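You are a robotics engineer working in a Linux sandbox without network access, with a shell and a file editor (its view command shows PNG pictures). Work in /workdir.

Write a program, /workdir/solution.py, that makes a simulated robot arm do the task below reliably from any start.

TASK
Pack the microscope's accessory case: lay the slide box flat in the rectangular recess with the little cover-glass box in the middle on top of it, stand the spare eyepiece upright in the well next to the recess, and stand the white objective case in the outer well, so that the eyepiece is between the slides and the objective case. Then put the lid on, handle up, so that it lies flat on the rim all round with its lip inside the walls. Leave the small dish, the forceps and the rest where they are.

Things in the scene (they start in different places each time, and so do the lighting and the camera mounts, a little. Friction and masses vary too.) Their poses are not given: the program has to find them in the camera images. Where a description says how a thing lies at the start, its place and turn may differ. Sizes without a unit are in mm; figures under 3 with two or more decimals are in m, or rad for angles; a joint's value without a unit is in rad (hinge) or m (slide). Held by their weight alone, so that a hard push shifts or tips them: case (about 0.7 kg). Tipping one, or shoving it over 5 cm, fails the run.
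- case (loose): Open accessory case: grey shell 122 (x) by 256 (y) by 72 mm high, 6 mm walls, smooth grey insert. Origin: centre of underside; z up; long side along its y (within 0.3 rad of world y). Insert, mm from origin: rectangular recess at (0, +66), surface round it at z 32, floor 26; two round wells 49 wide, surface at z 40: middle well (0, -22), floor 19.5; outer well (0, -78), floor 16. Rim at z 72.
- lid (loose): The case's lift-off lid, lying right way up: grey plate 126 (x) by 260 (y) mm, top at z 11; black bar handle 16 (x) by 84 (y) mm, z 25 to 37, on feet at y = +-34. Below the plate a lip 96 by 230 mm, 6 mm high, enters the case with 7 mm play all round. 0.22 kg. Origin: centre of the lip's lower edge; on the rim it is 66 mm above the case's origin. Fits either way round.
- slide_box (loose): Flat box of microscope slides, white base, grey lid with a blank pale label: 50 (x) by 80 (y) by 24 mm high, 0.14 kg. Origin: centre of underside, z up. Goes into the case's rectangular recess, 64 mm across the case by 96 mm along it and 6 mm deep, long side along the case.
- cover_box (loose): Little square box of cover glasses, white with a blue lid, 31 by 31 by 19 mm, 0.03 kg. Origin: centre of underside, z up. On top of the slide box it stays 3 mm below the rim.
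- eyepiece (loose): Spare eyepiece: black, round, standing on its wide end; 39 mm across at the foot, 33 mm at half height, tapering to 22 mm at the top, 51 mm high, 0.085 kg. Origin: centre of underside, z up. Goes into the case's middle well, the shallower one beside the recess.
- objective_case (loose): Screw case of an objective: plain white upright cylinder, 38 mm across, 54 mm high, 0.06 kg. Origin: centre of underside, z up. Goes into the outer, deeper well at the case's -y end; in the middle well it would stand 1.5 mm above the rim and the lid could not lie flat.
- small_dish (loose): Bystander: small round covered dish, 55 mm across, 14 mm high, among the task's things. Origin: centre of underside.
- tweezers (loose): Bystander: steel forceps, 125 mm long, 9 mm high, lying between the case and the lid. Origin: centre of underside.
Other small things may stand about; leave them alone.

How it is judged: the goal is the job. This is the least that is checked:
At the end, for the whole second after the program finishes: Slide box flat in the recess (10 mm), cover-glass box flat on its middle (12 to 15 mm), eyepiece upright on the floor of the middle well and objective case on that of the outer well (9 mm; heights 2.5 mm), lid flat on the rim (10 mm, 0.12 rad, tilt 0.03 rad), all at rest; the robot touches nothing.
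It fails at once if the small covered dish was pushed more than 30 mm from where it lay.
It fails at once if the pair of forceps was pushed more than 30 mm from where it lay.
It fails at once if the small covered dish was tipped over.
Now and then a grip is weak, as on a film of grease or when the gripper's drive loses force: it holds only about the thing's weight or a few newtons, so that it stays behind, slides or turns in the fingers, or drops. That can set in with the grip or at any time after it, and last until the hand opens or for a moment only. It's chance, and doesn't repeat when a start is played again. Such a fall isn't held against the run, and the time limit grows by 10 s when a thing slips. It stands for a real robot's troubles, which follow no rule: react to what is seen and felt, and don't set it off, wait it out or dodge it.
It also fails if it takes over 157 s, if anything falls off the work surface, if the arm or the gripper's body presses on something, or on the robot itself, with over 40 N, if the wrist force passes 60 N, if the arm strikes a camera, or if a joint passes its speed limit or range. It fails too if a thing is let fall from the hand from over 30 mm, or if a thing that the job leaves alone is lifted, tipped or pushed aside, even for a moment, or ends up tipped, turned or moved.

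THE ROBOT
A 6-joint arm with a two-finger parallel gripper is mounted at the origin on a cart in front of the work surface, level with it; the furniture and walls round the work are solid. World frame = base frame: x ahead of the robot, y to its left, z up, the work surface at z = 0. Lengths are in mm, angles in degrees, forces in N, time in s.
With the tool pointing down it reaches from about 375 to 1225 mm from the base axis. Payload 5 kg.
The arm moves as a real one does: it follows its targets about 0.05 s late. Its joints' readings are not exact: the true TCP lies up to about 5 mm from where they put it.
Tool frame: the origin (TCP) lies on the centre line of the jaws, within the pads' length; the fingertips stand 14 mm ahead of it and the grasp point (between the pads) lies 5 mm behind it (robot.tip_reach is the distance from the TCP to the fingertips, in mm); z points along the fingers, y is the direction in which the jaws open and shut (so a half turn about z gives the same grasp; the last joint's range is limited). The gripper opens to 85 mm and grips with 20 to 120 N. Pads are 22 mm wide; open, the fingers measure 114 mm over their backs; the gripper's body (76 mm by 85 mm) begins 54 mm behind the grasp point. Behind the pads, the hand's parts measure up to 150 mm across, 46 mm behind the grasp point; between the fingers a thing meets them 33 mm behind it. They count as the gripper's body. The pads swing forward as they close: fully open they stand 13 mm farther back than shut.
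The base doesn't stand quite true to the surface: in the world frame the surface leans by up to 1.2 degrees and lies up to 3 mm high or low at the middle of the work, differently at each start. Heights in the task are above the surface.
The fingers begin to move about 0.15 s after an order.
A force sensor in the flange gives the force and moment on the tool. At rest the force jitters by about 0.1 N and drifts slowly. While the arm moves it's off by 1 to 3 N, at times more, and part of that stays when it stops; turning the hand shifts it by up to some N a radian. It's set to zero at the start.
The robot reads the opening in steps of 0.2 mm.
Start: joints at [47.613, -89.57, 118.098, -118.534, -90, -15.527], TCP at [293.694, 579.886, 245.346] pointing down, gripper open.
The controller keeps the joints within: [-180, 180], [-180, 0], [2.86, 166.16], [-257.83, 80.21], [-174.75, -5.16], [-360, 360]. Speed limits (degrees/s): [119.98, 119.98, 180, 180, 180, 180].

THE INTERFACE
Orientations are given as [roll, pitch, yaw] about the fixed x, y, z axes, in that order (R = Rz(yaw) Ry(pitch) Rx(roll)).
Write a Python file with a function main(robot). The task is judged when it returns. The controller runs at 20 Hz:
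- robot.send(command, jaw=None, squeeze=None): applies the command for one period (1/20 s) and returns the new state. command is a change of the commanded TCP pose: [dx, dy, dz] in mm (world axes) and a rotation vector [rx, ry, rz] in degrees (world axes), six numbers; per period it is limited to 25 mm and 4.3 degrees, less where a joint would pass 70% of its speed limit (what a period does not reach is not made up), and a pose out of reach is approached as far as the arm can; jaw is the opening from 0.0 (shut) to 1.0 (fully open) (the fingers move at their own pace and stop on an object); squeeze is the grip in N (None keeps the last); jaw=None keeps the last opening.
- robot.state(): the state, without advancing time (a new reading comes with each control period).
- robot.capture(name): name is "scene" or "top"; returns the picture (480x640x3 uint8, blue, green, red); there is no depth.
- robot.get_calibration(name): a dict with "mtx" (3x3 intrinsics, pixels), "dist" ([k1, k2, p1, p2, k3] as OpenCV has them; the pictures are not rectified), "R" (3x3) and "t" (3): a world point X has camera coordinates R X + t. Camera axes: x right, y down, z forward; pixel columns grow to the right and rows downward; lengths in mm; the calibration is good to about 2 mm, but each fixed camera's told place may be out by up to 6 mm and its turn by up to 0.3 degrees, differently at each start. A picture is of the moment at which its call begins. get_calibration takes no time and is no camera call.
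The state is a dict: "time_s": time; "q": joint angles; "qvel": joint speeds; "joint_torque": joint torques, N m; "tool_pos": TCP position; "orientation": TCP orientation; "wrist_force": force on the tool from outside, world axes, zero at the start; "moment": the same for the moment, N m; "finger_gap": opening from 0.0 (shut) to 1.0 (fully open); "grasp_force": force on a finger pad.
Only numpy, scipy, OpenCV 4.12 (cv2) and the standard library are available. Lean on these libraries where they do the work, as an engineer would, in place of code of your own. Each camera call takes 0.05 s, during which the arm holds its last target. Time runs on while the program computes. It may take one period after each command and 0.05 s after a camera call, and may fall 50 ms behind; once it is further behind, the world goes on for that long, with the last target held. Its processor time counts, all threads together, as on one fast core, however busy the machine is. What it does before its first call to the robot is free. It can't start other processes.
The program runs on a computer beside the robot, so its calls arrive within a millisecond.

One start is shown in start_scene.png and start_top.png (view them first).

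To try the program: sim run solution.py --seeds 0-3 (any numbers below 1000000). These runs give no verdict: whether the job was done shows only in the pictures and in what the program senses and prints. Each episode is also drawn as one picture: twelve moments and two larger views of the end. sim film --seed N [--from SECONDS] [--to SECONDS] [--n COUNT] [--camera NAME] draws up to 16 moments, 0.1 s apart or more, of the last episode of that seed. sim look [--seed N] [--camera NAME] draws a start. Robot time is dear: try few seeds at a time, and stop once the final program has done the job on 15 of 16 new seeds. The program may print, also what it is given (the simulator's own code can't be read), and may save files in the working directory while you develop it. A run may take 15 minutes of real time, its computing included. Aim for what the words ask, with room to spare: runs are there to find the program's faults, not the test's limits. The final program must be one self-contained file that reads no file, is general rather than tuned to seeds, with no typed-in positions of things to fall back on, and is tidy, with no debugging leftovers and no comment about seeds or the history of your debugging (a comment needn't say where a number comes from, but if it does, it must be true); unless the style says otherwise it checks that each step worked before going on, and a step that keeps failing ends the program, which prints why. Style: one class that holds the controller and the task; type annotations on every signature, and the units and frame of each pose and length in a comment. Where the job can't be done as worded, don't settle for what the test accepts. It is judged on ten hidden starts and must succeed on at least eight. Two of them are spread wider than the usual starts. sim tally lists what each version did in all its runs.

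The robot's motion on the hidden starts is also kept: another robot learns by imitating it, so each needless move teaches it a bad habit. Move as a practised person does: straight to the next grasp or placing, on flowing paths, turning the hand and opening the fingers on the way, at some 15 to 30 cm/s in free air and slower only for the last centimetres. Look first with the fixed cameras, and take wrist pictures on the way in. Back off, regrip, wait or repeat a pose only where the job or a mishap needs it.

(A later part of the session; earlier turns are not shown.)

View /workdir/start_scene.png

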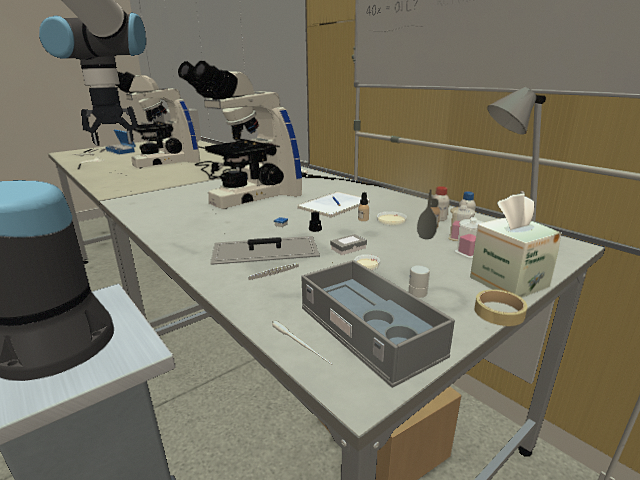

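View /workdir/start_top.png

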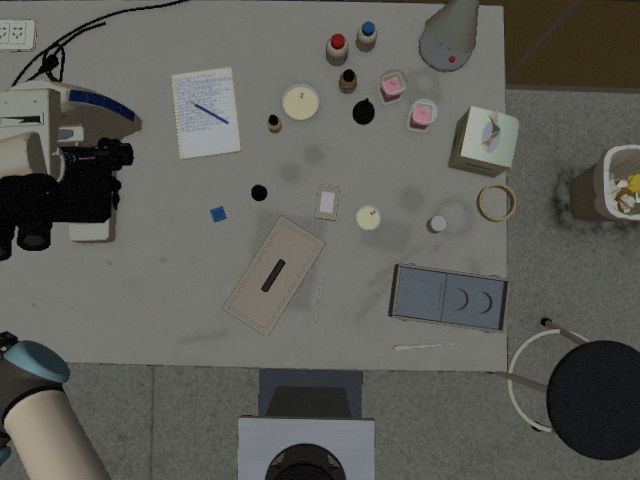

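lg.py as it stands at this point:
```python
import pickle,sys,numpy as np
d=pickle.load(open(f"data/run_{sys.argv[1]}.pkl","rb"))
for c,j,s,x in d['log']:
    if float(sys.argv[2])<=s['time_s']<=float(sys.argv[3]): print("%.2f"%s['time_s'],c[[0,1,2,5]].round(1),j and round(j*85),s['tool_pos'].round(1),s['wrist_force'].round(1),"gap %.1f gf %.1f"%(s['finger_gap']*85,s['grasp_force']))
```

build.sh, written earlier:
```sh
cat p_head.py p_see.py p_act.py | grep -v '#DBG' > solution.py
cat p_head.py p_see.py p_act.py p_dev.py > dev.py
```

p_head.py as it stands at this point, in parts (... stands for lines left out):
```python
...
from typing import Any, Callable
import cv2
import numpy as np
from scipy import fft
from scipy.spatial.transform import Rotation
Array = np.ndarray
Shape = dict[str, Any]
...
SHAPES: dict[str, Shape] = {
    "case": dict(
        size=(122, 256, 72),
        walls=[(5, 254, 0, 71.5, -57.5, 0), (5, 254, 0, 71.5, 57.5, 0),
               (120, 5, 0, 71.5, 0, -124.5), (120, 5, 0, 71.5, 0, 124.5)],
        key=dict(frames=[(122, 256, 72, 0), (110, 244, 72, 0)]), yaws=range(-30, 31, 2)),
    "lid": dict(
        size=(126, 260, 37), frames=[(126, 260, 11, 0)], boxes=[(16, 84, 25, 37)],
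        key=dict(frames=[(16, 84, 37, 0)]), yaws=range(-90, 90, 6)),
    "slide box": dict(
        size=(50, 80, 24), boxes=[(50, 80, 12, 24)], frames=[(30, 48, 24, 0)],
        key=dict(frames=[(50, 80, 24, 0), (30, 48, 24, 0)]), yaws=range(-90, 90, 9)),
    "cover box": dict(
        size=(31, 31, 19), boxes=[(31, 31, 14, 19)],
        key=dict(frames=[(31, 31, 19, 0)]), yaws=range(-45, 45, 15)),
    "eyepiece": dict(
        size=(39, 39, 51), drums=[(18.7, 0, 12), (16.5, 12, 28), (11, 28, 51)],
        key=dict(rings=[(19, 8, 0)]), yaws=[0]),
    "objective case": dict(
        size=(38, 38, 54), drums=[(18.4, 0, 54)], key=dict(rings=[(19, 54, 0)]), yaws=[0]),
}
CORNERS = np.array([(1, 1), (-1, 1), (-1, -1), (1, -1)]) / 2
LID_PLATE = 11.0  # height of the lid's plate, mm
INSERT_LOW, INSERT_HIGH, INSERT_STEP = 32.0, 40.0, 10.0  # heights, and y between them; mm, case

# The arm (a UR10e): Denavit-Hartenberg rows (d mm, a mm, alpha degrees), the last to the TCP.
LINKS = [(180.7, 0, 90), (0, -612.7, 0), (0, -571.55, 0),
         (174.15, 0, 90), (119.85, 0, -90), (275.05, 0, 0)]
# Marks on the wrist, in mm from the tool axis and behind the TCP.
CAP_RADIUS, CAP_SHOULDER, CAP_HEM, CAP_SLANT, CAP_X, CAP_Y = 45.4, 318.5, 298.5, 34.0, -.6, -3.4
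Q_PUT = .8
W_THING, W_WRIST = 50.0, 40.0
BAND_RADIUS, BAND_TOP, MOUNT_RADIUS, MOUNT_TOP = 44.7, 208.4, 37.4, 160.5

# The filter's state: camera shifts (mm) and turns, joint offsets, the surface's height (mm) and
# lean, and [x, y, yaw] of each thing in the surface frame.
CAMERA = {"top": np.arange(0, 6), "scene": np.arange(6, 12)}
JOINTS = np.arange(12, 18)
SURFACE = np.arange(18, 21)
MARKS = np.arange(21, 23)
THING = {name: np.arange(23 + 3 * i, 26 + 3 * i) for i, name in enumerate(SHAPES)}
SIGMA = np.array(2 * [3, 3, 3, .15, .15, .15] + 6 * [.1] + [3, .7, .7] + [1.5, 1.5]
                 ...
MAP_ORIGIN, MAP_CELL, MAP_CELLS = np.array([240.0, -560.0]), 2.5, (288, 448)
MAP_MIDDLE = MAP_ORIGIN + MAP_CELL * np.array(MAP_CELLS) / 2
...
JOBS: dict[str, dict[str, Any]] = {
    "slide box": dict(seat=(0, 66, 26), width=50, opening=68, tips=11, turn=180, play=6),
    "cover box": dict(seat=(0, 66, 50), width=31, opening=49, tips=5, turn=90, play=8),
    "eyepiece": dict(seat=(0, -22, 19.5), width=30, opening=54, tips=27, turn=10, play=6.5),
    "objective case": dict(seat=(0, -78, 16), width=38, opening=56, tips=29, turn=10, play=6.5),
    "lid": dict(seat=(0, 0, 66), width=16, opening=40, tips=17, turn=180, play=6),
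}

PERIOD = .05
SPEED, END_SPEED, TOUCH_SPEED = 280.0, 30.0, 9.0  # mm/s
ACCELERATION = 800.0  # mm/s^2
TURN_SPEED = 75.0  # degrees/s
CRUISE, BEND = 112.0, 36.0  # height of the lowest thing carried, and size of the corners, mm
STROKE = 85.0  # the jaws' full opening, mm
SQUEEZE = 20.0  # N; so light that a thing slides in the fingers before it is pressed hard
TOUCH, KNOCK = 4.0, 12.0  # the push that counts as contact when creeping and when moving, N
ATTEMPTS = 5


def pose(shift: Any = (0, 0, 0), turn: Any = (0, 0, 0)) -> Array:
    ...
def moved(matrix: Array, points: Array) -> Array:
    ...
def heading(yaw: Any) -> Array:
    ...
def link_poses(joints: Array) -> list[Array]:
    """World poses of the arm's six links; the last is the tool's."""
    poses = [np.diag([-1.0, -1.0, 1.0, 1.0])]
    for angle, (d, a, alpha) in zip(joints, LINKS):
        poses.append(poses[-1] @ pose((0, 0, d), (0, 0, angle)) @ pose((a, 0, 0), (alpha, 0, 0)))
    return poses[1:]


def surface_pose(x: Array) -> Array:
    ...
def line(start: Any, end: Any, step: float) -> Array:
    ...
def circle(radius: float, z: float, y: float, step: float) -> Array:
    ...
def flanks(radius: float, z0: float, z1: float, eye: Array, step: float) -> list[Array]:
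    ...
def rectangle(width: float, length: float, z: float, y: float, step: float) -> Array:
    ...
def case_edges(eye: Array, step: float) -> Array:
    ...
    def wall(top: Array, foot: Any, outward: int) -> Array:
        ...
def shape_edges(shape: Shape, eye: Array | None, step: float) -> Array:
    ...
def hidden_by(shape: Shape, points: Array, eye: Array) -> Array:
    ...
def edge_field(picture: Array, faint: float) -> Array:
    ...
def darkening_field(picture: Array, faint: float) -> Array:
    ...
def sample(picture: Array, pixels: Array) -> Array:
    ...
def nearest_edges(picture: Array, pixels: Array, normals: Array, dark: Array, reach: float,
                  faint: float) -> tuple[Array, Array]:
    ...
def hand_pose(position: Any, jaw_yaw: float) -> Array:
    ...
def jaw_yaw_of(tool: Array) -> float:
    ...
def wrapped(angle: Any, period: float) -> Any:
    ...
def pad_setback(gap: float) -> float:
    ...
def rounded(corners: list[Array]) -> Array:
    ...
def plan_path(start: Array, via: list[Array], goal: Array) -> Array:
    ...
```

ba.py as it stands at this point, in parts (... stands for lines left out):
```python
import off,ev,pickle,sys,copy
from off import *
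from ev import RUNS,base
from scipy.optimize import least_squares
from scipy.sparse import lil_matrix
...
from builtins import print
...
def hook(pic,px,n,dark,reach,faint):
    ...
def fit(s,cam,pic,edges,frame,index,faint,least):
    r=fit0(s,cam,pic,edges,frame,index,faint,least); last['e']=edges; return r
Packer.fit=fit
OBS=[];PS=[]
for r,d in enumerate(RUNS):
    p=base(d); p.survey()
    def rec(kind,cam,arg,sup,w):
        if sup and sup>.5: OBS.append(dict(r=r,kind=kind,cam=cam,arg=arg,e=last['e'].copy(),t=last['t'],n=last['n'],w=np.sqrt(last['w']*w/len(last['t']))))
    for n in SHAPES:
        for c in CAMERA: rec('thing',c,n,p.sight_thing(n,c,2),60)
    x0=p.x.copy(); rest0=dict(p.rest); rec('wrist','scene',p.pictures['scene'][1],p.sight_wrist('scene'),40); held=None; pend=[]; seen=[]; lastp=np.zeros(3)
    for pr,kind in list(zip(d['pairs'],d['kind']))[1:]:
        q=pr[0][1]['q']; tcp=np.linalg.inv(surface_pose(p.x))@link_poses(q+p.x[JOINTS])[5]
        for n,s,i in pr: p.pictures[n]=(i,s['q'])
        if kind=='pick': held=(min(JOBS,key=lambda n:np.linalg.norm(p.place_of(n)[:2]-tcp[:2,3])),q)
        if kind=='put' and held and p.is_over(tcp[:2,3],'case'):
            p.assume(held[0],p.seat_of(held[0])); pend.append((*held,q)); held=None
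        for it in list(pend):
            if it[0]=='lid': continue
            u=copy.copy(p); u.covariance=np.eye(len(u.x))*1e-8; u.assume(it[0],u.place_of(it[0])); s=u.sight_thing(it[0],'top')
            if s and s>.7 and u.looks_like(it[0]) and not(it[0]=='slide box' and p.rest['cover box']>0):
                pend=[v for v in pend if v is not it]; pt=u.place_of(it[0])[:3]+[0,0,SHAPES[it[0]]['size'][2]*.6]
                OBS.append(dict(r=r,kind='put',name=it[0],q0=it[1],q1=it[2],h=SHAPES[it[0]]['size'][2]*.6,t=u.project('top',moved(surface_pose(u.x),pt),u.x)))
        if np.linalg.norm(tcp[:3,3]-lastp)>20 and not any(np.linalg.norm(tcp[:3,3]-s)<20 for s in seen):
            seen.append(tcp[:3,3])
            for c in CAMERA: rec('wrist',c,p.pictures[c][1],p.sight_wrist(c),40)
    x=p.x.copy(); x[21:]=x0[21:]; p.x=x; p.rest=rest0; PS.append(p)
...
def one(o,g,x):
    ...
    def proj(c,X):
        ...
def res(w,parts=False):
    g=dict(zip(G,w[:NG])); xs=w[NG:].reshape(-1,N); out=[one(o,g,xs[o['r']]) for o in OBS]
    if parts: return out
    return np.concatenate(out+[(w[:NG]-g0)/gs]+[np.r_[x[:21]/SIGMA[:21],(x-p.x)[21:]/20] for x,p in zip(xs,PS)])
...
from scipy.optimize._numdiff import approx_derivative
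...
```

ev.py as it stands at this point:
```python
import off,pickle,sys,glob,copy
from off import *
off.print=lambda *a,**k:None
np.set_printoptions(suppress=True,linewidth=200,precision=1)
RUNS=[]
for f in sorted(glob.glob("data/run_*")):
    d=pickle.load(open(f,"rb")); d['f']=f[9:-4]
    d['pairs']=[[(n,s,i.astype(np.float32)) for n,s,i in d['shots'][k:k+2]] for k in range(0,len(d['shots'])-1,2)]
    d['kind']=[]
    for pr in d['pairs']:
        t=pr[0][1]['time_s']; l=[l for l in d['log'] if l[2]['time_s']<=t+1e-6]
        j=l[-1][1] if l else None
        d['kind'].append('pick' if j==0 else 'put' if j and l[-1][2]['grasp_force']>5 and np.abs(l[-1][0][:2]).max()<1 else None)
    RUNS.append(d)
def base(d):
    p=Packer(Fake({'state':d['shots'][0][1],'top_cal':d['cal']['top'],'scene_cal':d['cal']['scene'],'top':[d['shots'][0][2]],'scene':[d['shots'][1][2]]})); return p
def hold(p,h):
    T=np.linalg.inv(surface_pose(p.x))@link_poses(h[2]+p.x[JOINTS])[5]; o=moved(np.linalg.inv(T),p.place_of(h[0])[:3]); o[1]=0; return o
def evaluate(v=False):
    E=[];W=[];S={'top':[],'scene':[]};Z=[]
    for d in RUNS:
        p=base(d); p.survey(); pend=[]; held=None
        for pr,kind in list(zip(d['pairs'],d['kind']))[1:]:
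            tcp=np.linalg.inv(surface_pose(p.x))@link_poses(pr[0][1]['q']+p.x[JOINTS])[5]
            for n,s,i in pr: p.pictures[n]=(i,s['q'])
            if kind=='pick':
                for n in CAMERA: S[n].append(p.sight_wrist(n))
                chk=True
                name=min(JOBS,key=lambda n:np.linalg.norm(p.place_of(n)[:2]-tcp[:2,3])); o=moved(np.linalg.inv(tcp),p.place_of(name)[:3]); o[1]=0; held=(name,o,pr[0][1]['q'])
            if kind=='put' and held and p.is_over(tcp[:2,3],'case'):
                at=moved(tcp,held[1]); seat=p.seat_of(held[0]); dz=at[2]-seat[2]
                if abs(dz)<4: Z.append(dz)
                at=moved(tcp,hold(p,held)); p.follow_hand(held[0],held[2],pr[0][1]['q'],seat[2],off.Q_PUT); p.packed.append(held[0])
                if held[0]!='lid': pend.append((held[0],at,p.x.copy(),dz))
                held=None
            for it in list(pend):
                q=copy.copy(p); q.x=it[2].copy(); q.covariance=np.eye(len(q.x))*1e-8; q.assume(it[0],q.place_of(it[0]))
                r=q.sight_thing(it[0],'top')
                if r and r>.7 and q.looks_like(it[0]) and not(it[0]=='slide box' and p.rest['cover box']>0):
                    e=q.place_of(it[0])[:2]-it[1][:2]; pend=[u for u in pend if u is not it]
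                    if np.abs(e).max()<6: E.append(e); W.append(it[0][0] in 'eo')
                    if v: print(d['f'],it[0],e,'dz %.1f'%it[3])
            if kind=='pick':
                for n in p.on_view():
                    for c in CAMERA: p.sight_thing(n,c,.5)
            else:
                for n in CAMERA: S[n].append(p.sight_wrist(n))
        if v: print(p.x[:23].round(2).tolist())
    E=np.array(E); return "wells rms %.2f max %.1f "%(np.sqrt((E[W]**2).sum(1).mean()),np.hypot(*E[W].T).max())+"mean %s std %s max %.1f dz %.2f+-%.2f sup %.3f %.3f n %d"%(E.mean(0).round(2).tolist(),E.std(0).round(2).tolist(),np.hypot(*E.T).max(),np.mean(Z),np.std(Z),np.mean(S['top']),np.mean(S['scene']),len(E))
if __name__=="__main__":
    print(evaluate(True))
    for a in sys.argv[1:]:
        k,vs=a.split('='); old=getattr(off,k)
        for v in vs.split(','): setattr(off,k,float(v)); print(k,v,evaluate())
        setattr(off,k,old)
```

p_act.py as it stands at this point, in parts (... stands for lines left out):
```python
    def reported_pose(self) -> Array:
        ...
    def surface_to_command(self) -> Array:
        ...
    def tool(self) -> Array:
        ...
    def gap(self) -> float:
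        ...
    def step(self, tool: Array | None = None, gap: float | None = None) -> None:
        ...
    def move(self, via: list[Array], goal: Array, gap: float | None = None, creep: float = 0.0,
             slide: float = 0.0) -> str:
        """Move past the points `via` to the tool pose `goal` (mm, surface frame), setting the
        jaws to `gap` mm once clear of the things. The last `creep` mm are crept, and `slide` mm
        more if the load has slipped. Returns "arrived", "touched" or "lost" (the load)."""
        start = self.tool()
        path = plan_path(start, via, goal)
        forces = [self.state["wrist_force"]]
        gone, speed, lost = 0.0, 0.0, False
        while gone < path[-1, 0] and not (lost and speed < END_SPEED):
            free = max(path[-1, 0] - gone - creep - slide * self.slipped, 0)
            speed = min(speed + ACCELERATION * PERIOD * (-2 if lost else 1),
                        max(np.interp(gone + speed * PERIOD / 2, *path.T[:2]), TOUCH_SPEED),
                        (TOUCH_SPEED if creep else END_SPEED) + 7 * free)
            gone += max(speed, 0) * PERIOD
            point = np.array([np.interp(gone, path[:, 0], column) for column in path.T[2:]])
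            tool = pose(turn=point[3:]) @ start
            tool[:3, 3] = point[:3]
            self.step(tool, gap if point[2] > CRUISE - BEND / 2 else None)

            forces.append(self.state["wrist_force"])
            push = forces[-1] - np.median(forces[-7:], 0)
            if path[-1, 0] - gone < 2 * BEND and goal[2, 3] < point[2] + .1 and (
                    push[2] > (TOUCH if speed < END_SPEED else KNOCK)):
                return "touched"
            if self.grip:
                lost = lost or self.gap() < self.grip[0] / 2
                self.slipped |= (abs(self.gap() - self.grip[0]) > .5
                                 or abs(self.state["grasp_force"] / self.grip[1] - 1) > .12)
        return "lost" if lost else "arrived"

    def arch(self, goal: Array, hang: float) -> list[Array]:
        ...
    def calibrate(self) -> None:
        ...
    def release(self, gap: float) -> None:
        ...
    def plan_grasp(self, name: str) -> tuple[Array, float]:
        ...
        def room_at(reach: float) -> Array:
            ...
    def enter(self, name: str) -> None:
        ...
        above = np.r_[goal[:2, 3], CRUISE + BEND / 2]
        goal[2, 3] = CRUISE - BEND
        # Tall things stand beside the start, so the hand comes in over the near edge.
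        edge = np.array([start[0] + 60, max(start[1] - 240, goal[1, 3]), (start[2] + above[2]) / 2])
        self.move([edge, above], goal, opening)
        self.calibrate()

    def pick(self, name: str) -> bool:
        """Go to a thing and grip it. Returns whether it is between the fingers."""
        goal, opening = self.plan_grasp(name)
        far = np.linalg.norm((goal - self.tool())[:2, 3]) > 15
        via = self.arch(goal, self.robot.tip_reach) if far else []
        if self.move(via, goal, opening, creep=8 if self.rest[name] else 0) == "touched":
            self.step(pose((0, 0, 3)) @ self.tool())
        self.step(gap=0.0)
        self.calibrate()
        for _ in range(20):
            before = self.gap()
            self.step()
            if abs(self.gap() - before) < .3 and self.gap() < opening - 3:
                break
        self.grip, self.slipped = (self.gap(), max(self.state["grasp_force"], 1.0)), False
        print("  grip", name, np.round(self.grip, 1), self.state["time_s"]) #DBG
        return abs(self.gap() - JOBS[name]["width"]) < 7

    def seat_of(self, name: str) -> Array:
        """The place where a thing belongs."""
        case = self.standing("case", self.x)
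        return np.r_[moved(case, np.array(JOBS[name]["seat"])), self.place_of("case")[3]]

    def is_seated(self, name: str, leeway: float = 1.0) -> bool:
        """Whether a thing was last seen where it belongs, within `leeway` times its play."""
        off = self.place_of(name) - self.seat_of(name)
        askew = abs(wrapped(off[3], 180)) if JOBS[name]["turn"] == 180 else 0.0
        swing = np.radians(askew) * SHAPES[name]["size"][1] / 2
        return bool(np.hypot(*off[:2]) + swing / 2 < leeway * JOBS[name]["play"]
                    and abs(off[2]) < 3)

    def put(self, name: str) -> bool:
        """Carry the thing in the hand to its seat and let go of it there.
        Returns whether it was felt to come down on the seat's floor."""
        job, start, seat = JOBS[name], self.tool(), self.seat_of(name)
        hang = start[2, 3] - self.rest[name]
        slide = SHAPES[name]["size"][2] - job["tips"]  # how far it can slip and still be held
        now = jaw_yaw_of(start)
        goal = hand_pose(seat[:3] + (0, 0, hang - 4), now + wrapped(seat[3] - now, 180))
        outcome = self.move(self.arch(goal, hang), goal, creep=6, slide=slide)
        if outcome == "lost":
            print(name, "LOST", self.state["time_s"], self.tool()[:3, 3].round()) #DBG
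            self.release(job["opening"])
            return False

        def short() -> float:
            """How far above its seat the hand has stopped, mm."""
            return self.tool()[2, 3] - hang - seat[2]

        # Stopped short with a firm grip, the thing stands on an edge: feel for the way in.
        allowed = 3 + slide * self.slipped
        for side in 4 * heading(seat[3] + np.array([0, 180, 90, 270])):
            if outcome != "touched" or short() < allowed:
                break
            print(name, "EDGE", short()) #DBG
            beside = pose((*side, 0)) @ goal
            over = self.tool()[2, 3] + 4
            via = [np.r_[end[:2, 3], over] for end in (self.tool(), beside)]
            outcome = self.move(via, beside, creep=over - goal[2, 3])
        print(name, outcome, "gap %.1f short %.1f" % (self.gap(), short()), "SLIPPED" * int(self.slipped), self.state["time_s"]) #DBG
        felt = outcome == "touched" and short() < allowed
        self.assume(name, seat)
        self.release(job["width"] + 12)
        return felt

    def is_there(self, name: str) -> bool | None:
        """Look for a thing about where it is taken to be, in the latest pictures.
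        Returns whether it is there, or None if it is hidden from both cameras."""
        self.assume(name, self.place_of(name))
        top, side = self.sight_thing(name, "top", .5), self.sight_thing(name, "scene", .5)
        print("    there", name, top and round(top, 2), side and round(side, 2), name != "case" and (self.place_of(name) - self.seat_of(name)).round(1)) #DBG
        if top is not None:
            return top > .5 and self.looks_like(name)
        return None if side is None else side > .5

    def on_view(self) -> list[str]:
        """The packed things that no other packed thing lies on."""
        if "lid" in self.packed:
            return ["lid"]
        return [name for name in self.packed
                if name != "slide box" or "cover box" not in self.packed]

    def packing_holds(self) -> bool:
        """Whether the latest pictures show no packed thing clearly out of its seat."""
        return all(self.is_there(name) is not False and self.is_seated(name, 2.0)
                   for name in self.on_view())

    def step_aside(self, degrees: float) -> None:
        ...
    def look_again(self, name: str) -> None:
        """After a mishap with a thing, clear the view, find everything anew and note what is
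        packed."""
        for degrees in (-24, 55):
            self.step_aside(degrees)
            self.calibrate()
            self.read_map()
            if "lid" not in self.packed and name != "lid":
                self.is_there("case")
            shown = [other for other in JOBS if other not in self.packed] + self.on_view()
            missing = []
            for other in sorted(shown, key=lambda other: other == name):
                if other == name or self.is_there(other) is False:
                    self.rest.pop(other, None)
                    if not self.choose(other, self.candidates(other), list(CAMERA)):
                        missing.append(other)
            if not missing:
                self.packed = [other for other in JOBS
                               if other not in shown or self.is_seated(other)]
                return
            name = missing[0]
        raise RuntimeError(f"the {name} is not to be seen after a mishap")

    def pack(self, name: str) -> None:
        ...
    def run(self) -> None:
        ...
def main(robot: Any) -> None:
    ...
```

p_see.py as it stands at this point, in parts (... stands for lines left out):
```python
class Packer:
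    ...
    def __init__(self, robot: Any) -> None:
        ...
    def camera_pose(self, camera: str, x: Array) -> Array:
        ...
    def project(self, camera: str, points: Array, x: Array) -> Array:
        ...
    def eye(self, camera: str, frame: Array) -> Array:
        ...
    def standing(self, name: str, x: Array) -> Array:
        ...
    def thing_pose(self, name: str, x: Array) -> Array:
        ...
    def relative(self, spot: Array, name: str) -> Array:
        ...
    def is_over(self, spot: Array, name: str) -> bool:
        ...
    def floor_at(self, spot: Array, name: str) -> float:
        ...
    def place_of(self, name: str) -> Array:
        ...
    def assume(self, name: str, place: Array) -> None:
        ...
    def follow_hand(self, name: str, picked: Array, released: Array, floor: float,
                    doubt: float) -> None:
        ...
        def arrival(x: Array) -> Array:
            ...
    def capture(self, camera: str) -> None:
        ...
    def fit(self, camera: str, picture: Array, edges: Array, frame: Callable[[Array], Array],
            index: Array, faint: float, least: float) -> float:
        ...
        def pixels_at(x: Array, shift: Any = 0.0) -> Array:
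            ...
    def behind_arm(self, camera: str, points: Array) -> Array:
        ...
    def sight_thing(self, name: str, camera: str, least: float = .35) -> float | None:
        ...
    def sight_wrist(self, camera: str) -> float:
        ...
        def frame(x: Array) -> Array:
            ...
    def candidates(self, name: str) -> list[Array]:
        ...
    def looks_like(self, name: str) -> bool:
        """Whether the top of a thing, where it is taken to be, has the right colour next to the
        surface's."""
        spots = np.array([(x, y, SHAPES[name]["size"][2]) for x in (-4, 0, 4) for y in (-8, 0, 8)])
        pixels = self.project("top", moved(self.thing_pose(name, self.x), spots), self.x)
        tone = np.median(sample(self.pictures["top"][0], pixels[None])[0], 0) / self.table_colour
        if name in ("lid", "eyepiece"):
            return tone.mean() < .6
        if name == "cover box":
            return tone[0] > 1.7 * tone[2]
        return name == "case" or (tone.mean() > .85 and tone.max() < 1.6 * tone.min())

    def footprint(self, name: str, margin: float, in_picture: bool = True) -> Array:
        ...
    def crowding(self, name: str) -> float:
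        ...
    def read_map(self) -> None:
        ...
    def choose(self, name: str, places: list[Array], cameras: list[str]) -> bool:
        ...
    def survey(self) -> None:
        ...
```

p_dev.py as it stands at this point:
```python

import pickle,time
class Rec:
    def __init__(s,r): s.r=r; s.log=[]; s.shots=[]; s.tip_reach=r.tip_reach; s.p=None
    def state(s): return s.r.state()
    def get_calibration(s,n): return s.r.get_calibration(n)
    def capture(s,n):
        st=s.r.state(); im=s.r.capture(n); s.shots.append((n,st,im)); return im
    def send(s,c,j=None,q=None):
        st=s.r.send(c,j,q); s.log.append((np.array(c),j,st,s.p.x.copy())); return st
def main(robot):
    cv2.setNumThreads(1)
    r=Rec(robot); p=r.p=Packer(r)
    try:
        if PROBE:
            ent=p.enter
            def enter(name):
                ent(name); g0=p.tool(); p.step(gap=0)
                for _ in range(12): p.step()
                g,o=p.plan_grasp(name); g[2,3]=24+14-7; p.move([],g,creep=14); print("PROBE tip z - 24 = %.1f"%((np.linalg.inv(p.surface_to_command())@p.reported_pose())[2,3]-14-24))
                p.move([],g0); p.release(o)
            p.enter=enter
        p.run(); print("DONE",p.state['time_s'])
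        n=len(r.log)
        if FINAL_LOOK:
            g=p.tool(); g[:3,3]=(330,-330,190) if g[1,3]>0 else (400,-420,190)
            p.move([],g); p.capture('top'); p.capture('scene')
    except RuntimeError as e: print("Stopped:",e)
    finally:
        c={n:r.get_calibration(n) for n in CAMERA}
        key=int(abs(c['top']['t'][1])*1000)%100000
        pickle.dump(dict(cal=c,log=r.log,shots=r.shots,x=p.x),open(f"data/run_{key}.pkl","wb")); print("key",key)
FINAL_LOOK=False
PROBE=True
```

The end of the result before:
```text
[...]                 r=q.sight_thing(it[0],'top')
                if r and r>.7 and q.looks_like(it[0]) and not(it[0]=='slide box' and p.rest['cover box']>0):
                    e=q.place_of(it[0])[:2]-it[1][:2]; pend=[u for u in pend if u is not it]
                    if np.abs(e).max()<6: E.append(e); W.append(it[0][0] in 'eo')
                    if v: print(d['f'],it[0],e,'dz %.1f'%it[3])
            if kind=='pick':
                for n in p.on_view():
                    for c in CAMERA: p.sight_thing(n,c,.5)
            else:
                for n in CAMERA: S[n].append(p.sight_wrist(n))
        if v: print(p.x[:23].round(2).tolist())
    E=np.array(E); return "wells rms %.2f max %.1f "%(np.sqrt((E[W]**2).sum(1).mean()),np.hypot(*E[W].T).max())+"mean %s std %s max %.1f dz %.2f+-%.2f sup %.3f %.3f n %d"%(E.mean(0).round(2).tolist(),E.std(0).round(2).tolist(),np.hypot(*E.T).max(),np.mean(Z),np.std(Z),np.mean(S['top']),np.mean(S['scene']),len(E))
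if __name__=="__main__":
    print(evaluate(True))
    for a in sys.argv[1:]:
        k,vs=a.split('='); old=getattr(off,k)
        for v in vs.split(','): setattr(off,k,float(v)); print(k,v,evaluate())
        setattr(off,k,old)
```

```bash
cd /workdir; python3 - <<'E'
s=open('p_head.py').read()
s=s.replace("    return poses[1:]","    return [*poses[1:6], poses[6] @ pose(turn=(0, 0, -90))]")
open('p_head.py','w').write(s)
s=open('ba.py').read()
s=s.replace("np.r_[x[:21]/SIGMA[:21],(x-p.x)[21:]/20]","np.r_[x[:21]/SIGMA[:21],(x-p.x)[21:]/20]").replace("x[21:]=x0[21:]","x[21:]=x0[21:]")
open('ba.py','w').write(s)
E
export OMP_NUM_THREADS=1; (python3 ba.py > b1 &  python3 ev.py Q_PUT=.4,1.5,30 W_WRIST=20,80 W_THING=25,100 > b2 & python3 ba.py ft=1 fs=1 kt=2 ks=2 >b3 & python3 ba.py j1=.3 j2=.3 j3=.3 j4=.3 j5=.3 > b4; wait); cat b1 b2; head -1 b3 b4
```

```text
cost 1427.5 {'R': '45.36~0.05', 'zs': '317.44~0.88', 'zh': '297.63~1.11', 'sl': '33.40~1.15', 'cy': '-3.56~0.27', 'cx': '0.02~0.24', 'bz': '0.64~0.69', 'mz': '0.68~0.70', 'br': '0.03~0.08', 'mr': '-0.03~0.08'}
[[ 2.67 -1.97 -2.63  0.07  0.21  0.01 -3.33 -2.63 -1.46 -0.2   0.07  0.09  0.11 -0.04 -0.08 -0.02  0.07  0.   -1.42 -0.05  0.89]
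 [-0.65 -3.04 -1.4  -0.1   0.02  0.28  1.25 -1.09 -1.16 -0.04 -0.06 -0.03  0.08 -0.06 -0.1  -0.16  0.09  0.    1.24  0.9  -0.47]
 [ 0.44 -0.87  0.96 -0.01 -0.07  0.18  0.27  4.2  -0.66 -0.14  0.14  0.2   0.19 -0.05 -0.08 -0.05 -0.01  0.    1.74  0.42  0.62]
 [-1.58  0.91  1.19 -0.02 -0.12  0.12  1.18  0.37 -2.69  0.08  0.06  0.3   0.11 -0.   -0.09 -0.04  0.04  0.   -2.49  0.32 -1.03]
 [-0.24  3.7   1.97 -0.08  0.12 -0.01  1.62 -2.14 -0.91 -0.21  0.17  0.08  0.07 -0.01 -0.06 -0.02 -0.   -0.   -1.28  0.9  -0.11]
 [ 0.31 -0.7  -3.59 -0.06  0.04 -0.18 -0.86  2.36 -0.31  0.18  0.21  0.19  0.06 -0.03 -0.09 -0.1   0.   -0.   -0.52  0.95  0.13]
 [ 1.25  3.8   1.92 -0.03  0.04 -0.05 -1.89  3.16  2.59 -0.11  0.04 -0.17 -0.    0.04 -0.09 -0.    0.09  0.    1.58  0.79 -0.08]
 [ 3.05 -1.52 -3.11  0.07  0.08 -0.14  0.98  2.77  1.77  0.14  0.14  0.15  0.04 -0.05  0.   -0.03  0.04  0.    1.28 -0.12  0.74]]
{('thing', 'top'): np.float64(6.8), ('thing', 'scene'): np.float64(7.3), ('wrist', 'top'): np.float64(2.8), ('put', None): np.float64(1.4), ('wrist', 'scene'): np.float64(4.1)}
[('52', 'sli', [-0.2, 0.4, 0.9]), ('58', 'sli', [-0.7, 0.2, 0.4]), ('58', 'cov', [-0.0, 0.0, 0.6]), ('58', 'eye', [-0.4, -0.0, 0.2]), ('58', 'obj', [-0.0, 0.1, 0.2]), ('61', 'sli', [-0.3, -0.3, -0.1]), ('61', 'cov', [-0.2, -0.0, -0.2]), ('61', 'eye', [-0.2, -0.1, 0.6]), ('61', 'obj', [-0.1, 0.4, -1.5]), ('63', 'sli', [0.0, 0.3, 0.2]), ('63', 'cov', [0.4, -0.1, 0.2]), ('63', 'obj', [-0.1, 0.0, 0.3]), ('68', 'sli', [0.1, 0.2, 0.5]), ('68', 'cov', [-0.2, -0.0, 0.1]), ('68', 'eye', [-0.3, 0.4, -0.2]), ('68', 'obj', [0.3, -0.2, -0.2]), ('74', 'sli', [-0.7, 0.3, 0.1]), ('74', 'cov', [0.2, -0.2, 0.2]), ('74', 'eye', [0.4, -0.2, 0.3]), ('74', 'obj', [0.1, 0.1, 0.1]), ('84', 'sli', [0.4, 0.4, 0.4]), ('84', 'cov', [0.0, -0.9, -0.3]), ('84', 'eye', [-0.3, 0.4, 0.5]), ('84', 'obj', [0.4, -0.2, -0.7]), ('90', 'cov', [0.1, -0.3, 0.4]), ('90', 'eye', [0.1, -0.1, 0.1]), ('90', 'obj', [0.1, 0.1, -0.0])]
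52136 slide box [2.7 0.5] dz 1.9
[2.01, -3.42, -1.92, -0.01, 0.23, -0.03, -3.63, -2.17, -1.32, -0.2, 0.06, 0.1, 0.1, -0.05, -0.07, -0.05, 0.15, 0.0, -1.55, -0.04, 0.84, -0.13, 0.38]
58354 slide box [ 1.8 -2.7] dz 0.3
58354 cover box [ 0.1 -0.5] dz 0.4
58354 eyepiece [ 0.3 -1.4] dz 0.6
58354 objective case [ 0.3 -0.3] dz 0.7
[-0.07, -2.9, -2.02, -0.09, -0.04, 0.23, 0.11, 0.16, -1.5, -0.01, -0.01, -0.04, 0.1, -0.01, -0.14, -0.12, 0.06, 0.0, 0.34, 0.96, -0.58, 0.33, 0.94]
61314 slide box [-0.5 -1.4] dz 0.4
61314 cover box [0.3 3.2] dz 0.1
61314 eyepiece [-0.2 -0.2] dz -0.0
61314 objective case [ 0.5 -0.4] dz -3.7
[-0.76, -1.79, -1.21, -0.03, -0.03, 0.16, 0.98, 4.9, -0.58, -0.11, 0.12, 0.16, 0.15, -0.08, -0.09, -0.07, 0.06, 0.0, 1.68, 0.47, 0.53, -0.49, -0.17]
63691 slide box [2.3 0.3] dz 0.2
63691 cover box [0.1 0.6] dz -0.3
63691 objective case [ 0.3 -0.1] dz 0.1
[-2.49, 0.45, 0.25, -0.04, -0.1, 0.07, 1.17, 1.0, -2.21, 0.12, 0.04, 0.29, 0.08, -0.04, -0.1, -0.05, 0.07, 0.0, -2.55, 0.41, -1.0, -0.37, 0.37]
68321 slide box [1.  0.3] dz 0.2
68321 cover box [ 0.1 -0.7] dz -0.6
68321 eyepiece [ 0.7 -0.2] dz -1.2
68321 objective case [0.1 0.5] dz -1.0
[-0.52, 3.43, 0.69, -0.07, 0.11, -0.03, 2.08, -1.01, -0.26, -0.17, 0.15, 0.06, 0.04, -0.01, -0.08, -0.01, 0.02, -0.0, -1.89, 0.95, -0.14, -0.21, 0.12]
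74103 slide box [ 1.6 -2.9] dz -0.7
74103 cover box [-0.2  0.4] dz 0.3
74103 eyepiece [-0.1  0.5] dz 0.4
74103 objective case [ 0.2 -0.3] dz 0.2
[-0.04, -0.63, -3.67, -0.05, 0.02, -0.24, -1.62, 3.09, -0.15, 0.18, 0.22, 0.19, 0.05, -0.01, -0.11, -0.08, 0.04, -0.0, -1.38, 0.99, 0.02, -0.33, 0.91]
84254 slide box [1.2 1.4] dz 0.1
84254 cover box [-0.6  0.6] dz -0.5
84254 eyepiece [ 0.8 -0.5] dz -0.4
84254 objective case [ 0.  -0.3] dz -2.3
[0.03, 2.93, -0.81, -0.03, 0.08, -0.07, -0.99, 3.44, 2.45, -0.11, 0.02, -0.17, -0.05, -0.03, -0.07, -0.03, 0.1, -0.0, 0.99, 0.81, 0.06, -0.4, -0.76]
90346 cover box [-0.2  0.2] dz 0.6
90346 eyepiece [0.3 0.7] dz 0.5
90346 objective case [0.  0.2] dz 0.1
[2.81, -1.67, -3.81, 0.07, 0.09, -0.13, 1.14, 3.84, 2.78, 0.17, 0.13, 0.14, 0.03, -0.02, -0.0, -0.03, 0.04, 0.01, 0.87, -0.07, 0.62, 0.48, 0.31]
wells rms 0.66 max 1.4 mean [0.48, -0.08] std [0.8, 1.14] max 3.3 dz -0.17+-1.01 sup 0.743 0.730 n 27
Q_PUT .4 wells rms 0.61 max 1.3 mean [0.41, -0.04] std [0.85, 1.14] max 3.3 dz -0.18+-1.01 sup 0.743 0.731 n 27
Q_PUT 1.5 wells rms 0.85 max 2.1 mean [0.61, -0.16] std [0.76, 1.16] max 3.3 dz -0.17+-1.02 sup 0.743 0.730 n 27
Q_PUT 30 wells rms 1.80 max 4.1 mean [1.04, -0.45] std [0.85, 1.35] max 4.1 dz -0.16+-1.03 sup 0.743 0.730 n 27
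W_WRIST 20 wells rms 0.65 max 1.5 mean [0.47, -0.05] std [0.82, 1.15] max 3.4 dz -0.19+-0.98 sup 0.740 0.724 n 27
W_WRIST 80 wells rms 0.64 max 1.6 mean [0.48, -0.08] std [0.79, 1.13] max 3.3 dz -0.17+-1.03 sup 0.745 0.734 n 27
W_THING 25 wells rms 0.72 max 1.7 mean [0.5, -0.11] std [0.8, 1.15] max 3.6 dz -0.20+-1.05 sup 0.743 0.731 n 27
W_THING 100 wells rms 0.62 max 1.5 mean [0.46, -0.05] std [0.83, 1.1] max 3.1 dz -0.17+-0.99 sup 0.742 0.729 n 27
==> b3 <==
cost 1408.8 {'R': '45.39~0.05', 'zs': '316.63~0.95', 'zh': '298.10~1.14', 'sl': '32.51~1.17', 'cy': '-3.49~0.27', 'cx': '0.10~0.24', 'bz': '1.15~0.77', 'mz': '1.20~0.78', 'br': '0.03~0.08', 'mr': '-0.03~0.08', 'ft': '-0.21~0.11', 'fs': '-0.03~0.11', 'kt': '2.14~0.53', 'ks': '0.07~0.14'}

==> b4 <==
cost 1400.9 {'R': '45.36~0.05', 'zs': '317.26~0.90', 'zh': '297.21~1.13', 'sl': '33.71~1.17', 'cy': '-3.07~0.35', 'cx': '-0.26~0.33', 'bz': '0.34~0.73', 'mz': '0.32~0.74', 'br': '0.06~0.08', 'mr': '-0.00~0.08', 'j1': '0.16~0.05', 'j2': '-0.04~0.05', 'j3': '-0.06~0.05', 'j4': '-0.17~0.08', 'j5': '0.15~0.08'}
```

```bash
cd /workdir; cat > sl.py <<'E'
import pickle,sys,numpy as np
d=pickle.load(open(f"data/run_{sys.argv[1]}.pkl","rb")); l=None
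for c,j,s,x in d['log']:
    if float(sys.argv[2])<=s['time_s']<=float(sys.argv[3]):
        v=np.array([s['finger_gap']*85,s['grasp_force']])
        if l is None or np.abs(v-l).max()>.15: print("%.2f"%s['time_s'],s['tool_pos'].round(),"Fz %.1f"%s['wrist_force'][2],"gap %.1f gf %.1f"%tuple(v)); l=v
E
python3 sl.py 61314 27.6 34.4; echo; python3 sl.py 84254 24.9 30.6; echo;python3 sl.py 84254 34.1 34.8; python3 lg.py 61314 33.3 34.3
```

```text
27.62 [ 649. -275.   39.] Fz 5.4 gap 36.8 gf 19.5
27.67 [ 649. -275.   39.] Fz 2.4 gap 36.8 gf 20.2
27.92 [ 649. -275.   60.] Fz -3.1 gap 36.8 gf 19.6
27.97 [ 649. -275.   71.] Fz -2.1 gap 37.0 gf 12.4
28.02 [ 649. -276.   83.] Fz -1.7 gap 37.0 gf 11.9
28.12 [ 650. -276.  108.] Fz 1.0 gap 37.0 gf 11.8

24.94 [650. 268.  43.] Fz 1.3 gap 36.8 gf 20.3
24.99 [650. 268.  43.] Fz -1.8 gap 36.8 gf 20.1
25.19 [650. 267.  64.] Fz -2.6 gap 37.0 gf 11.6
25.24 [650. 267.  74.] Fz -1.7 gap 37.2 gf 9.8
25.29 [650. 267.  87.] Fz -2.2 gap 37.2 gf 9.5
30.34 [387. 207.  58.] Fz 1.2 gap 37.2 gf 9.6
30.49 [387. 207.  57.] Fz 1.6 gap 37.2 gf 9.4
30.54 [387. 207.  56.] Fz 8.9 gap 37.2 gf 11.4
30.59 [388. 207.  56.] Fz 6.4 gap 37.4 gf 8.5

34.14 [ 450. -283.   26.] Fz 0.5 gap 19.3 gf 0.0
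34.19 [ 450. -283.   26.] Fz 1.2 gap 15.5 gf 21.9
34.29 [ 450. -283.   26.] Fz -3.0 gap 15.5 gf 21.5
34.39 [ 449. -283.   33.] Fz -4.0 gap 15.5 gf 19.5
34.44 [ 449. -283.   39.] Fz -3.6 gap 15.3 gf 19.5
34.49 [ 450. -283.   47.] Fz -3.0 gap 14.9 gf 19.4
34.54 [ 450. -283.   58.] Fz -0.9 gap 8.3 gf 0.0
34.59 [ 450. -284.   70.] Fz -2.1 gap 0.9 gf 0.0
34.64 [ 450. -284.   83.] Fz 1.9 gap 0.0 gf 0.0
33.32 [-0.   0.  -0.4  0. ] None [426.1 165.6  65.8] [-2.3  0.5  0.2] gap 37.0 gf 11.8
33.37 [-0.   0.  -0.4  0. ] None [426.1 165.6  65.3] [-1.9 -0.   0.3] gap 37.0 gf 11.8
33.42 [-0.   0.  -0.4 -0. ] None [426.1 165.7  64.9] [-2.  -0.1  0.2] gap 37.0 gf 11.8
33.47 [-0.   0.  -0.4  0. ] None [426.1 165.7  64.4] [-1.7 -0.   0.6] gap 37.0 gf 11.8
33.52 [-0.   0.  -0.4  0. ] None [426.  165.7  64. ] [-1.4  0.5  0.5] gap 37.0 gf 11.8
33.57 [-0.   0.  -0.4 -0. ] None [426.  165.7  63.5] [-1.9  0.4  0.6] gap 37.0 gf 11.8
33.62 [-0.   0.  -0.4 -0. ] None [426.  165.7  63.1] [-2.  -0.1  0.4] gap 37.0 gf 11.8
33.67 [-0.   0.  -0.4  0. ] None [426.  165.7  62.6] [-2.2  0.2  0.5] gap 37.0 gf 11.8
33.72 [-0.   0.  -0.4  0. ] None [426.  165.7  62.2] [-2.6  0.3  1.1] gap 37.0 gf 11.8
33.77 [-0.   0.  -0.4  0. ] None [426.  165.7  61.7] [-2.   0.7  0.5] gap 37.0 gf 11.8
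33.82 [-0.   0.  -0.4 -0. ] None [426.  165.7  61.3] [-2.1  0.1  0.8] gap 37.0 gf 11.8
33.87 [-0.   0.  -0.4 -0. ] None [426.  165.7  60.8] [-1.5 -0.2  1.1] gap 37.0 gf 11.8
33.92 [-0.   0.  -0.4 -0. ] None [426.  165.7  60.4] [-2.   0.4  1. ] gap 37.0 gf 11.8
33.97 [-0.   0.  -0.4  0. ] None [426.1 165.7  60. ] [-1.8  0.3  2.6] gap 37.0 gf 11.7
34.02 [-0.   0.  -0.4  0. ] None [426.1 165.7  59.5] [-2.1  0.5  2.6] gap 37.0 gf 11.8
34.07 [-0.   0.  -0.4  0. ] None [426.1 165.7  59.1] [-1.6  0.5  2.5] gap 37.0 gf 11.8
34.12 [-0.   0.  -0.4  0. ] None [426.1 165.7  58.6] [-1.6  0.4  2. ] gap 37.0 gf 11.8
34.17 [-0.   0.  -0.4  0. ] None [426.1 165.7  58.2] [-1.7  0.1  1.9] gap 37.0 gf 11.8
34.22 [-0.   0.  -0.4  0. ] None [426.1 165.7  57.8] [-1.5  0.2  1.7] gap 37.0 gf 11.8
34.27 [-0.   0.  -0.2  0. ] None [426.  165.7  57.4] [-1.2  0.2  1.6] gap 37.0 gf 11.8
```

```bash
cd /workdir; python3 - <<'E'
import pickle,glob,numpy as np
for f in sorted(glob.glob("data/run_*")):
    L=pickle.load(open(f,"rb"))['log']; out=[]; cur=None
    for c,j,s,x in L:
        if j==0 and np.abs(c).max()<1e-9: cur=[]
        elif j and cur is not None:
            g=np.array([v for v in cur[:-3] if v>1])
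            if len(g)>20: out.append("%.1f %.1f|%.1f..%.1f"%(g[1],g[3],g[3:].min(),g[3:].max()))
            cur=None
        elif cur is not None: cur.append(s['grasp_force'])
    print(out)
s=open('p_head.py').read()
s=s.replace("45.4, 318.5, 298.5, 34.0, -.6, -3.4","45.4, 317.5, 297.6, 33.4, 0.0, -3.5").replace("208.4, 37.4, 160.5","208.8, 37.3, 160.8").replace("Q_PUT = .8","Q_PUT = .6").replace("width=30,","width=29,").replace("30.0, 9.0","30.0, 10.0")
open('p_head.py','w').write(s)
s=open('p_act.py').read()
a=s.index("    def put("); b=s.index("    def on_view")
s=s[:a]+'''    def put(self, name: str) -> bool:
        """Carry the thing in the hand to its seat and let go of it there.
        Returns whether it went all the way down."""
        job, start, seat = JOBS[name], self.tool(), self.seat_of(name)
        picked = self.pictures["top"][1]
        along_pads, _, hang = moved(np.linalg.inv(start), self.place_of(name)[:3])
        slide = SHAPES[name]["size"][2] - job["tips"]  # how far it can slip and still be held
        now = jaw_yaw_of(start)
        goal = hand_pose(seat[:3], now + wrapped(seat[3] - now, 180))
        goal = goal @ pose((-along_pads, 0, OVERTRAVEL - hang))
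        outcome = self.move(self.arch(goal, hang), goal, creep=OVERTRAVEL + 2, slide=slide)
        if outcome == "lost":
            print(name, "LOST", self.state["time_s"], self.tool()[:3, 3].round()) #DBG
            self.release(job["opening"])
            self.follow_hand(name, picked, picked, self.rest[name], 3.0)
            return False

        def short() -> float:
            """How far above its seat the hand has stopped, mm."""
            return self.tool()[2, 3] - hang - seat[2]

        # Stopped short with a firm grip, the thing stands on an edge: feel for the way in.
        allowed = 3 + slide * self.slipped
        for side in 4 * heading(seat[3] + np.array([0, 180, 90, 270])):
            if short() < allowed:
                break
            print(name, "EDGE", short()) #DBG
            beside = pose((*side, 0)) @ goal
            over = self.tool()[2, 3] + 4
            via = [np.r_[end[:2, 3], over] for end in (self.tool(), beside)]
            self.move(via, beside, creep=over - goal[2, 3])
        print(name, outcome, "gap %.1f short %.1f" % (self.gap(), short()), "SLIPPED" * int(self.slipped), self.state["time_s"]) #DBG
        down = short() < allowed
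        self.release(job["width"] + 12)
        self.follow_hand(name, picked, self.pictures["top"][1], seat[2], 3.0 if self.slipped else .6)
        return down

    def is_there(self, name: str) -> bool | None:
        """Look for a thing where it is taken to be, in the latest pictures.
        Returns whether it is there, or None if it is hidden from both cameras."""
        top, side = self.sight_thing(name, "top", .6), self.sight_thing(name, "scene", .6)
        print("    there", name, top and round(top, 2), side and round(side, 2), name != "case" and (self.place_of(name) - self.seat_of(name)).round(1)) #DBG
        if top is not None:
            return top > .6 and self.looks_like(name)
        return None if side is None else side > .55

'''+s[b:]
s=s.replace('''is not False and self.is_seated(name, 2.0)
                   for name in self.on_view())''','''is not False and self.is_seated(name)
                   for name in self.on_view())''').replace("thing clearly out","thing out")
s=s.replace('''name: str, leeway: float = 1.0) -> bool:
        """Whether a thing was last seen where it belongs, within `leeway` times its play."""''','''name: str) -> bool:
        """Whether a thing was last seen where it belongs."""''').replace('''< leeway * JOBS[name]["play"]
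                    and''','''< JOBS[name]["play"] and''')
s=s.replace('''            if "lid" not in self.packed and name != "lid":
                self.is_there("case")
''','''            if name != "lid" and self.is_there("case") is False:
                if not self.choose("case", self.candidates("case"), list(CAMERA)):
                    raise RuntimeError("the case is not to be seen after a mishap")
''')
a=s.index("    def pack(")
b=s.index("def main")
s=s[:a]+'''    def pack(self, name: str, check: bool) -> bool:
        """One attempt at packing a thing; if `check`, what is packed already is looked at while
        the fingers close. Returns whether all went well."""
        if not self.pick(name) or (check and not self.packing_holds()):
            self.release(JOBS[name]["opening"])
            return False
        if not self.put(name):
            return False
        self.packed.append(name)
        if name != "lid":
            return True
        self.move([], pose((0, 0, 50)) @ self.tool())
        self.calibrate()
        return self.packing_holds()

    def stayed_behind(self, name: str) -> bool:
        """Whether a thing slid out of the rising fingers and is seen to stand under them."""
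        offset = self.tool()[:3, 3] - self.place_of(name)[:3]
        return bool(np.hypot(*offset[:2]) < 15 and offset[2] > SHAPES[name]["size"][2]
                    and name not in self.packed and not self.is_over(self.place_of(name), "case")
                    and self.is_there(name))

    def run(self) -> None:
        """Do the whole job."""
        self.survey()
        self.enter(next(iter(JOBS)))
        failures, went_well = dict.fromkeys(JOBS, 0), True
        while name := next((name for name in JOBS if name not in self.packed), None):
            if failures[name] == ATTEMPTS:
                raise RuntimeError(f"the {name} is not packed after {ATTEMPTS} attempts")
            went_well = self.pack(name, check=went_well)
            if not went_well:
                failures[name] += 1
                if not self.stayed_behind(name):
                    self.look_again(name)


'''+s[b:]
s=s.replace("self.grip[1] - 1) > .12","self.grip[1] - 1) > .08")
open('p_act.py','w').write(s)
s=open('p_head.py').read()
s=s.replace("STROKE = 85.0","OVERTRAVEL = 4.0  # how far below its seat a thing is aimed, so that it is felt to land, mm\nSTROKE = 85.0")
open('p_head.py','w').write(s)
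s=open('p_see.py').read()
s=s.replace("tone.mean() < .6","tone.mean() < .7").replace("tone.mean() > .85","tone.mean() > .8")
open('p_see.py','w').write(s)
s=open('p_dev.py').read()
s=s.replace("PROBE=True","PROBE=False\nDROPS={}")
s=s.replace("        st=s.r.send(c,j,q);","""        p=s.p
        if p.grip and getattr(p,'cur',None) in DROPS and j is None:
            d=np.linalg.norm(p.tool()[:2,3]-p.seat_of(p.cur)[:2])
            if d<DROPS[p.cur]*p.d0: del DROPS[p.cur]; s.seq=[p.gap()+4]*3+[0.0]; print("INJECT",p.cur)
        if getattr(s,'seq',None): j=s.seq.pop(0)/85
        st=s.r.send(c,j,q);""")
s=s.replace("        if PROBE:","""        put=p.put
        def put2(name):
            p.cur=name; p.d0=np.linalg.norm(p.tool()[:2,3]-p.seat_of(name)[:2]); r=put(name); p.cur=None; return r
        p.put=put2
        if PROBE:""")
open('p_dev.py','w').write(s)
E
sh build.sh; (cat dev.py; echo "DROPS={'slide box':.8,'cover box':.7,'eyepiece':.8,'objective case':.8,'lid':.97}") > drop.py;  sim run drop.py --seeds 8-9 | sed 's/np.float64//g;s/array//g'
```

```text
['22.3 21.8|21.8..21.8']
['22.9 22.5|22.5..22.5', '21.3 21.0|21.0..21.1', '19.5 19.5|19.5..19.5', '20.3 20.1|20.1..20.1', '20.0 19.7|19.7..19.7']
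['22.7 22.3|22.3..22.3', '21.1 20.9|20.8..20.9', '19.4 19.4|19.4..19.4', '20.2 20.1|11.7..20.2', '20.4 20.0|20.0..20.0']
['32.4 31.8|31.8..31.8', '30.6 30.4|30.3..30.4', '30.0 30.1|30.1..30.1', '30.0 29.5|14.9..35.9']
['21.1 22.2|22.1..22.2', '21.4 21.3|21.2..21.3', '19.5 19.6|19.6..19.6', '20.2 20.1|20.1..20.2', '22.3 21.9|21.9..22.0']
['21.1 20.9|20.9..20.9', '21.3 21.1|21.1..21.1', '19.5 19.4|19.4..19.4', '20.1 20.1|20.1..20.1', '22.1 21.6|21.6..21.7']
['21.9 21.4|21.4..21.5', '21.4 21.1|21.1..21.2', '19.5 19.5|19.5..19.5', '20.3 20.1|9.4..20.1', '21.6 21.1|21.1..21.2']
['22.8 22.4|22.4..22.4', '21.1 20.9|20.9..20.9', '19.5 19.4|19.4..19.5', '20.3 20.1|20.1..20.2', '21.9 21.6|21.6..21.6']
seed 8: stopped at 22.19 s: the arm or the gripper's body pressed on something with over 40 N (gripper body on microscope_right_c58) (22.19 s, 0.46 s of it while the program computed)
  peaks (forces smoothed over 0.04 s; joint_speed as a share of its limit): {'wrist_N': 63.68, 'joint_speed': 0.32}
  printed:
      grip slide box [49.3 22.8] 5.2667
    INJECT slide box
    slide box LOST 7.0667 [571.  38. 134.]
        there case 0.75 0.83 False
        there cover box 0.94 None [152.   41.4 -50.  -26.5]
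        there eyepiece 0.96 None [157.1 -87.6 -19.5  -9.7]
        there objective case 0.85 0.86 [ 130.5 -125.2  -16.   -10.2]
        there lid None 0.74 [ -87.  -355.   -66.    19.1]
    slide box [((0.8), ([595.2, -43.9, -20.7]), (0.0)), ((0.21), ([575.9, 515.5,   4.1]), (0.0)), ((0.22), ([576.1, 515.1,   3.8]), (0.0))]
      grip slide box [49.3 22.1] 11.2583
    slide box arrived gap 49.3 short -4.0 SLIPPED 14.3083
      grip cover box [30.4 21.3] 16.8583
        there slide box None 0.8 [ 2.1  1.6  0.  -0. ]
    INJECT cover box
    cover box LOST 18.3083 [513. 222. 118.]
        there case 0.72 0.82 False
        there eyepiece 0.97 0.93 [157.2 -87.6 -19.5  -9.6]
        there objective case 0.84 0.87 [ 130.6 -125.1  -16.   -10.4]
        there lid 0.77 0.74 [ -86.9 -355.   -66.    19.1]
        there slide box 0.79 None [ 1.9  1.3  0.  -0.1]
    cover box [((0.45), ([676.3,  45.6, -45.2]), (0.0)), ((0.5), ([908. , 519.2, -15.8]), (0.0))]
seed 9: ran (56.34 s, 0.59 s of it while the program computed)
  peaks (forces smoothed over 0.04 s; joint_speed as a share of its limit): {'wrist_N': 43.9, 'joint_speed': 0.58}
  printed:
      grip slide box [49.3 22.3] 4.3333
    INJECT slide box
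    slide box LOST 6.0833 [518. -11. 134.]
        there case 0.68 0.81 False
        there cover box 0.88 0.89 [ 205.3 -101.   -50.   -53.1]
        there eyepiece 0.98 None [110.5  51.1 -19.5  -9.2]
        there objective case 0.87 0.85 [186.6 122.  -16.   -9.9]
        there lid 0.78 0.67 [-32.4 336.8 -66.    3.4]
    slide box [((0.7), ([567.9,  81.8,  35.9]), (0.0)), ((0.18), ([575.2, 514. ,   3.6]), (0.0)), ((0.26), ([575.6, 496.6,   6.1]), (0.0))]
      grip slide box [51.5 19.8] 10.575
    slide box arrived gap 49.5 short -4.0 SLIPPED 14.675
      grip cover box [30.4 21.4] 17.475
        there slide box 0.87 0.87 [ 1.9  0.6  0.  -0.1]
    INJECT cover box
    cover box LOST 19.025 [ 503. -135.  130.]
        there case 0.68 None False
        there eyepiece 0.97 None [110.7  51.2 -19.5  -9.2]
        there objective case 0.88 0.84 [186.8 122.1 -16.  -10.5]
        there lid 0.78 0.69 [-32.2 336.9 -66.    3.4]
        there slide box 0.86 None [ 1.8  0.5  0.  -0.1]
    cover box [((0.7), ([ 567.8, -165.4,   16.3]), (0.0)), ((0.48), ([905.2, 518.8, -13.8]), (0.0))]
      grip cover box [30.4 21. ] 23.3833
    cover box touched gap 30.4 short -0.8  25.6833
      grip eyepiece [28.7 19.5] 28.2833
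        there cover box None 0.91 [ 1.4 -1.   0.  -0.2]
    eyepiece LOST 28.7333 [ 602. -158.   95.]
        there eyepiece None None [110.8  51.1 -19.5 -79.2]
        there case 0.68 None False
        there objective case 0.87 0.84 [186.7 122.  -16.  -10.8]
        there lid 0.78 0.7 [-32.1 336.9 -66.    3.4]
        there cover box 0.97 None [ 1.3 -1.   0.  -0.5]
    eyepiece [((0.98), ([ 601.6, -158.6,   -0. ]), (0.0)), ((0.63), ([ 474.5, -127.6,   -0. ]), (50.0)), ((0.64), ([8.426e+02, 8.970e+01, 4.000e-01]), (0.0))]
      grip eyepiece [28.7 19.5] 33.2833
    INJECT eyepiece
    eyepiece LOST 34.6333 [ 520. -196.  152.]
        there case 0.68 None False
        there objective case 0.88 0.84 [186.7 122.  -16.  -11.2]
        there lid 0.78 0.68 [-32.1 336.9 -66.    3.3]
        there cover box 0.98 None [ 1.3 -1.   0.  -0.7]
    eyepiece [((0.6), ([ 478.8, -127. ,    0. ]), (50.0)), ((0.74), ([843.2,  89.1,   0. ]), (0.0)), ((0.57), ([ 588.9, -189.3,   -0. ]), (0.0))]
      grip eyepiece [36.8 16.8] 40.0333
        there case 0.72 0.78 False
        there objective case 0.86 0.85 [186.8 122.  -16.  -11.7]
        there lid 0.78 0.7 [-32.1 337.1 -66.    3.3]
        there cover box None 0.92 [ 1.3 -1.   0.  -0.7]
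    eyepiece [((0.63), ([8.432e+02, 8.970e+01, 5.000e-01]), (0.0)), ((0.58), ([ 589.7, -190.9,   -0. ]), (0.0)), ((0.2), ([962.4, -85.6,  -0. ]), (0.0))]
      grip eyepiece [36.3 16.9] 45.9833
        there case 0.72 0.79 False
        there objective case 0.87 0.85 [186.8 122.  -16.  -12.4]
        there lid 0.78 0.7 [-32.1 337.1 -66.    3.3]
        there cover box None 0.92 [ 1.4 -0.9  0.  -0.9]
    eyepiece [((0.65), ([8.435e+02, 8.970e+01, 5.000e-01]), (0.0)), ((0.56), ([ 589.6, -191. ,   -0. ]), (0.0)), ((0.22), ([962.8, -86.6,  -0. ]), (0.0))]
      grip eyepiece [36.8 16.8] 51.9333
        there case 0.72 0.79 False
        there objective case 0.87 0.85 [186.7 122.  -16.  -13.1]
        there lid 0.78 0.69 [-32.2 337.1 -66.    3.3]
        there cover box None 0.92 [ 1.5 -0.9  0.  -0.9]
    eyepiece [((0.64), ([8.434e+02, 8.960e+01, 5.000e-01]), (0.0)), ((0.56), ([ 589.9, -190.8,   -0. ]), (0.0)), ((0.21), ([962.4, -85.9,  -0. ]), (0.0))]
    Stopped: the eyepiece is not packed after 5 attempts
    key 74065
seed 8 drawn, picture: /workdir/pics/film_27_8.png
seed 9 drawn, picture: /workdir/pics/film_27_9.png
2 run
```

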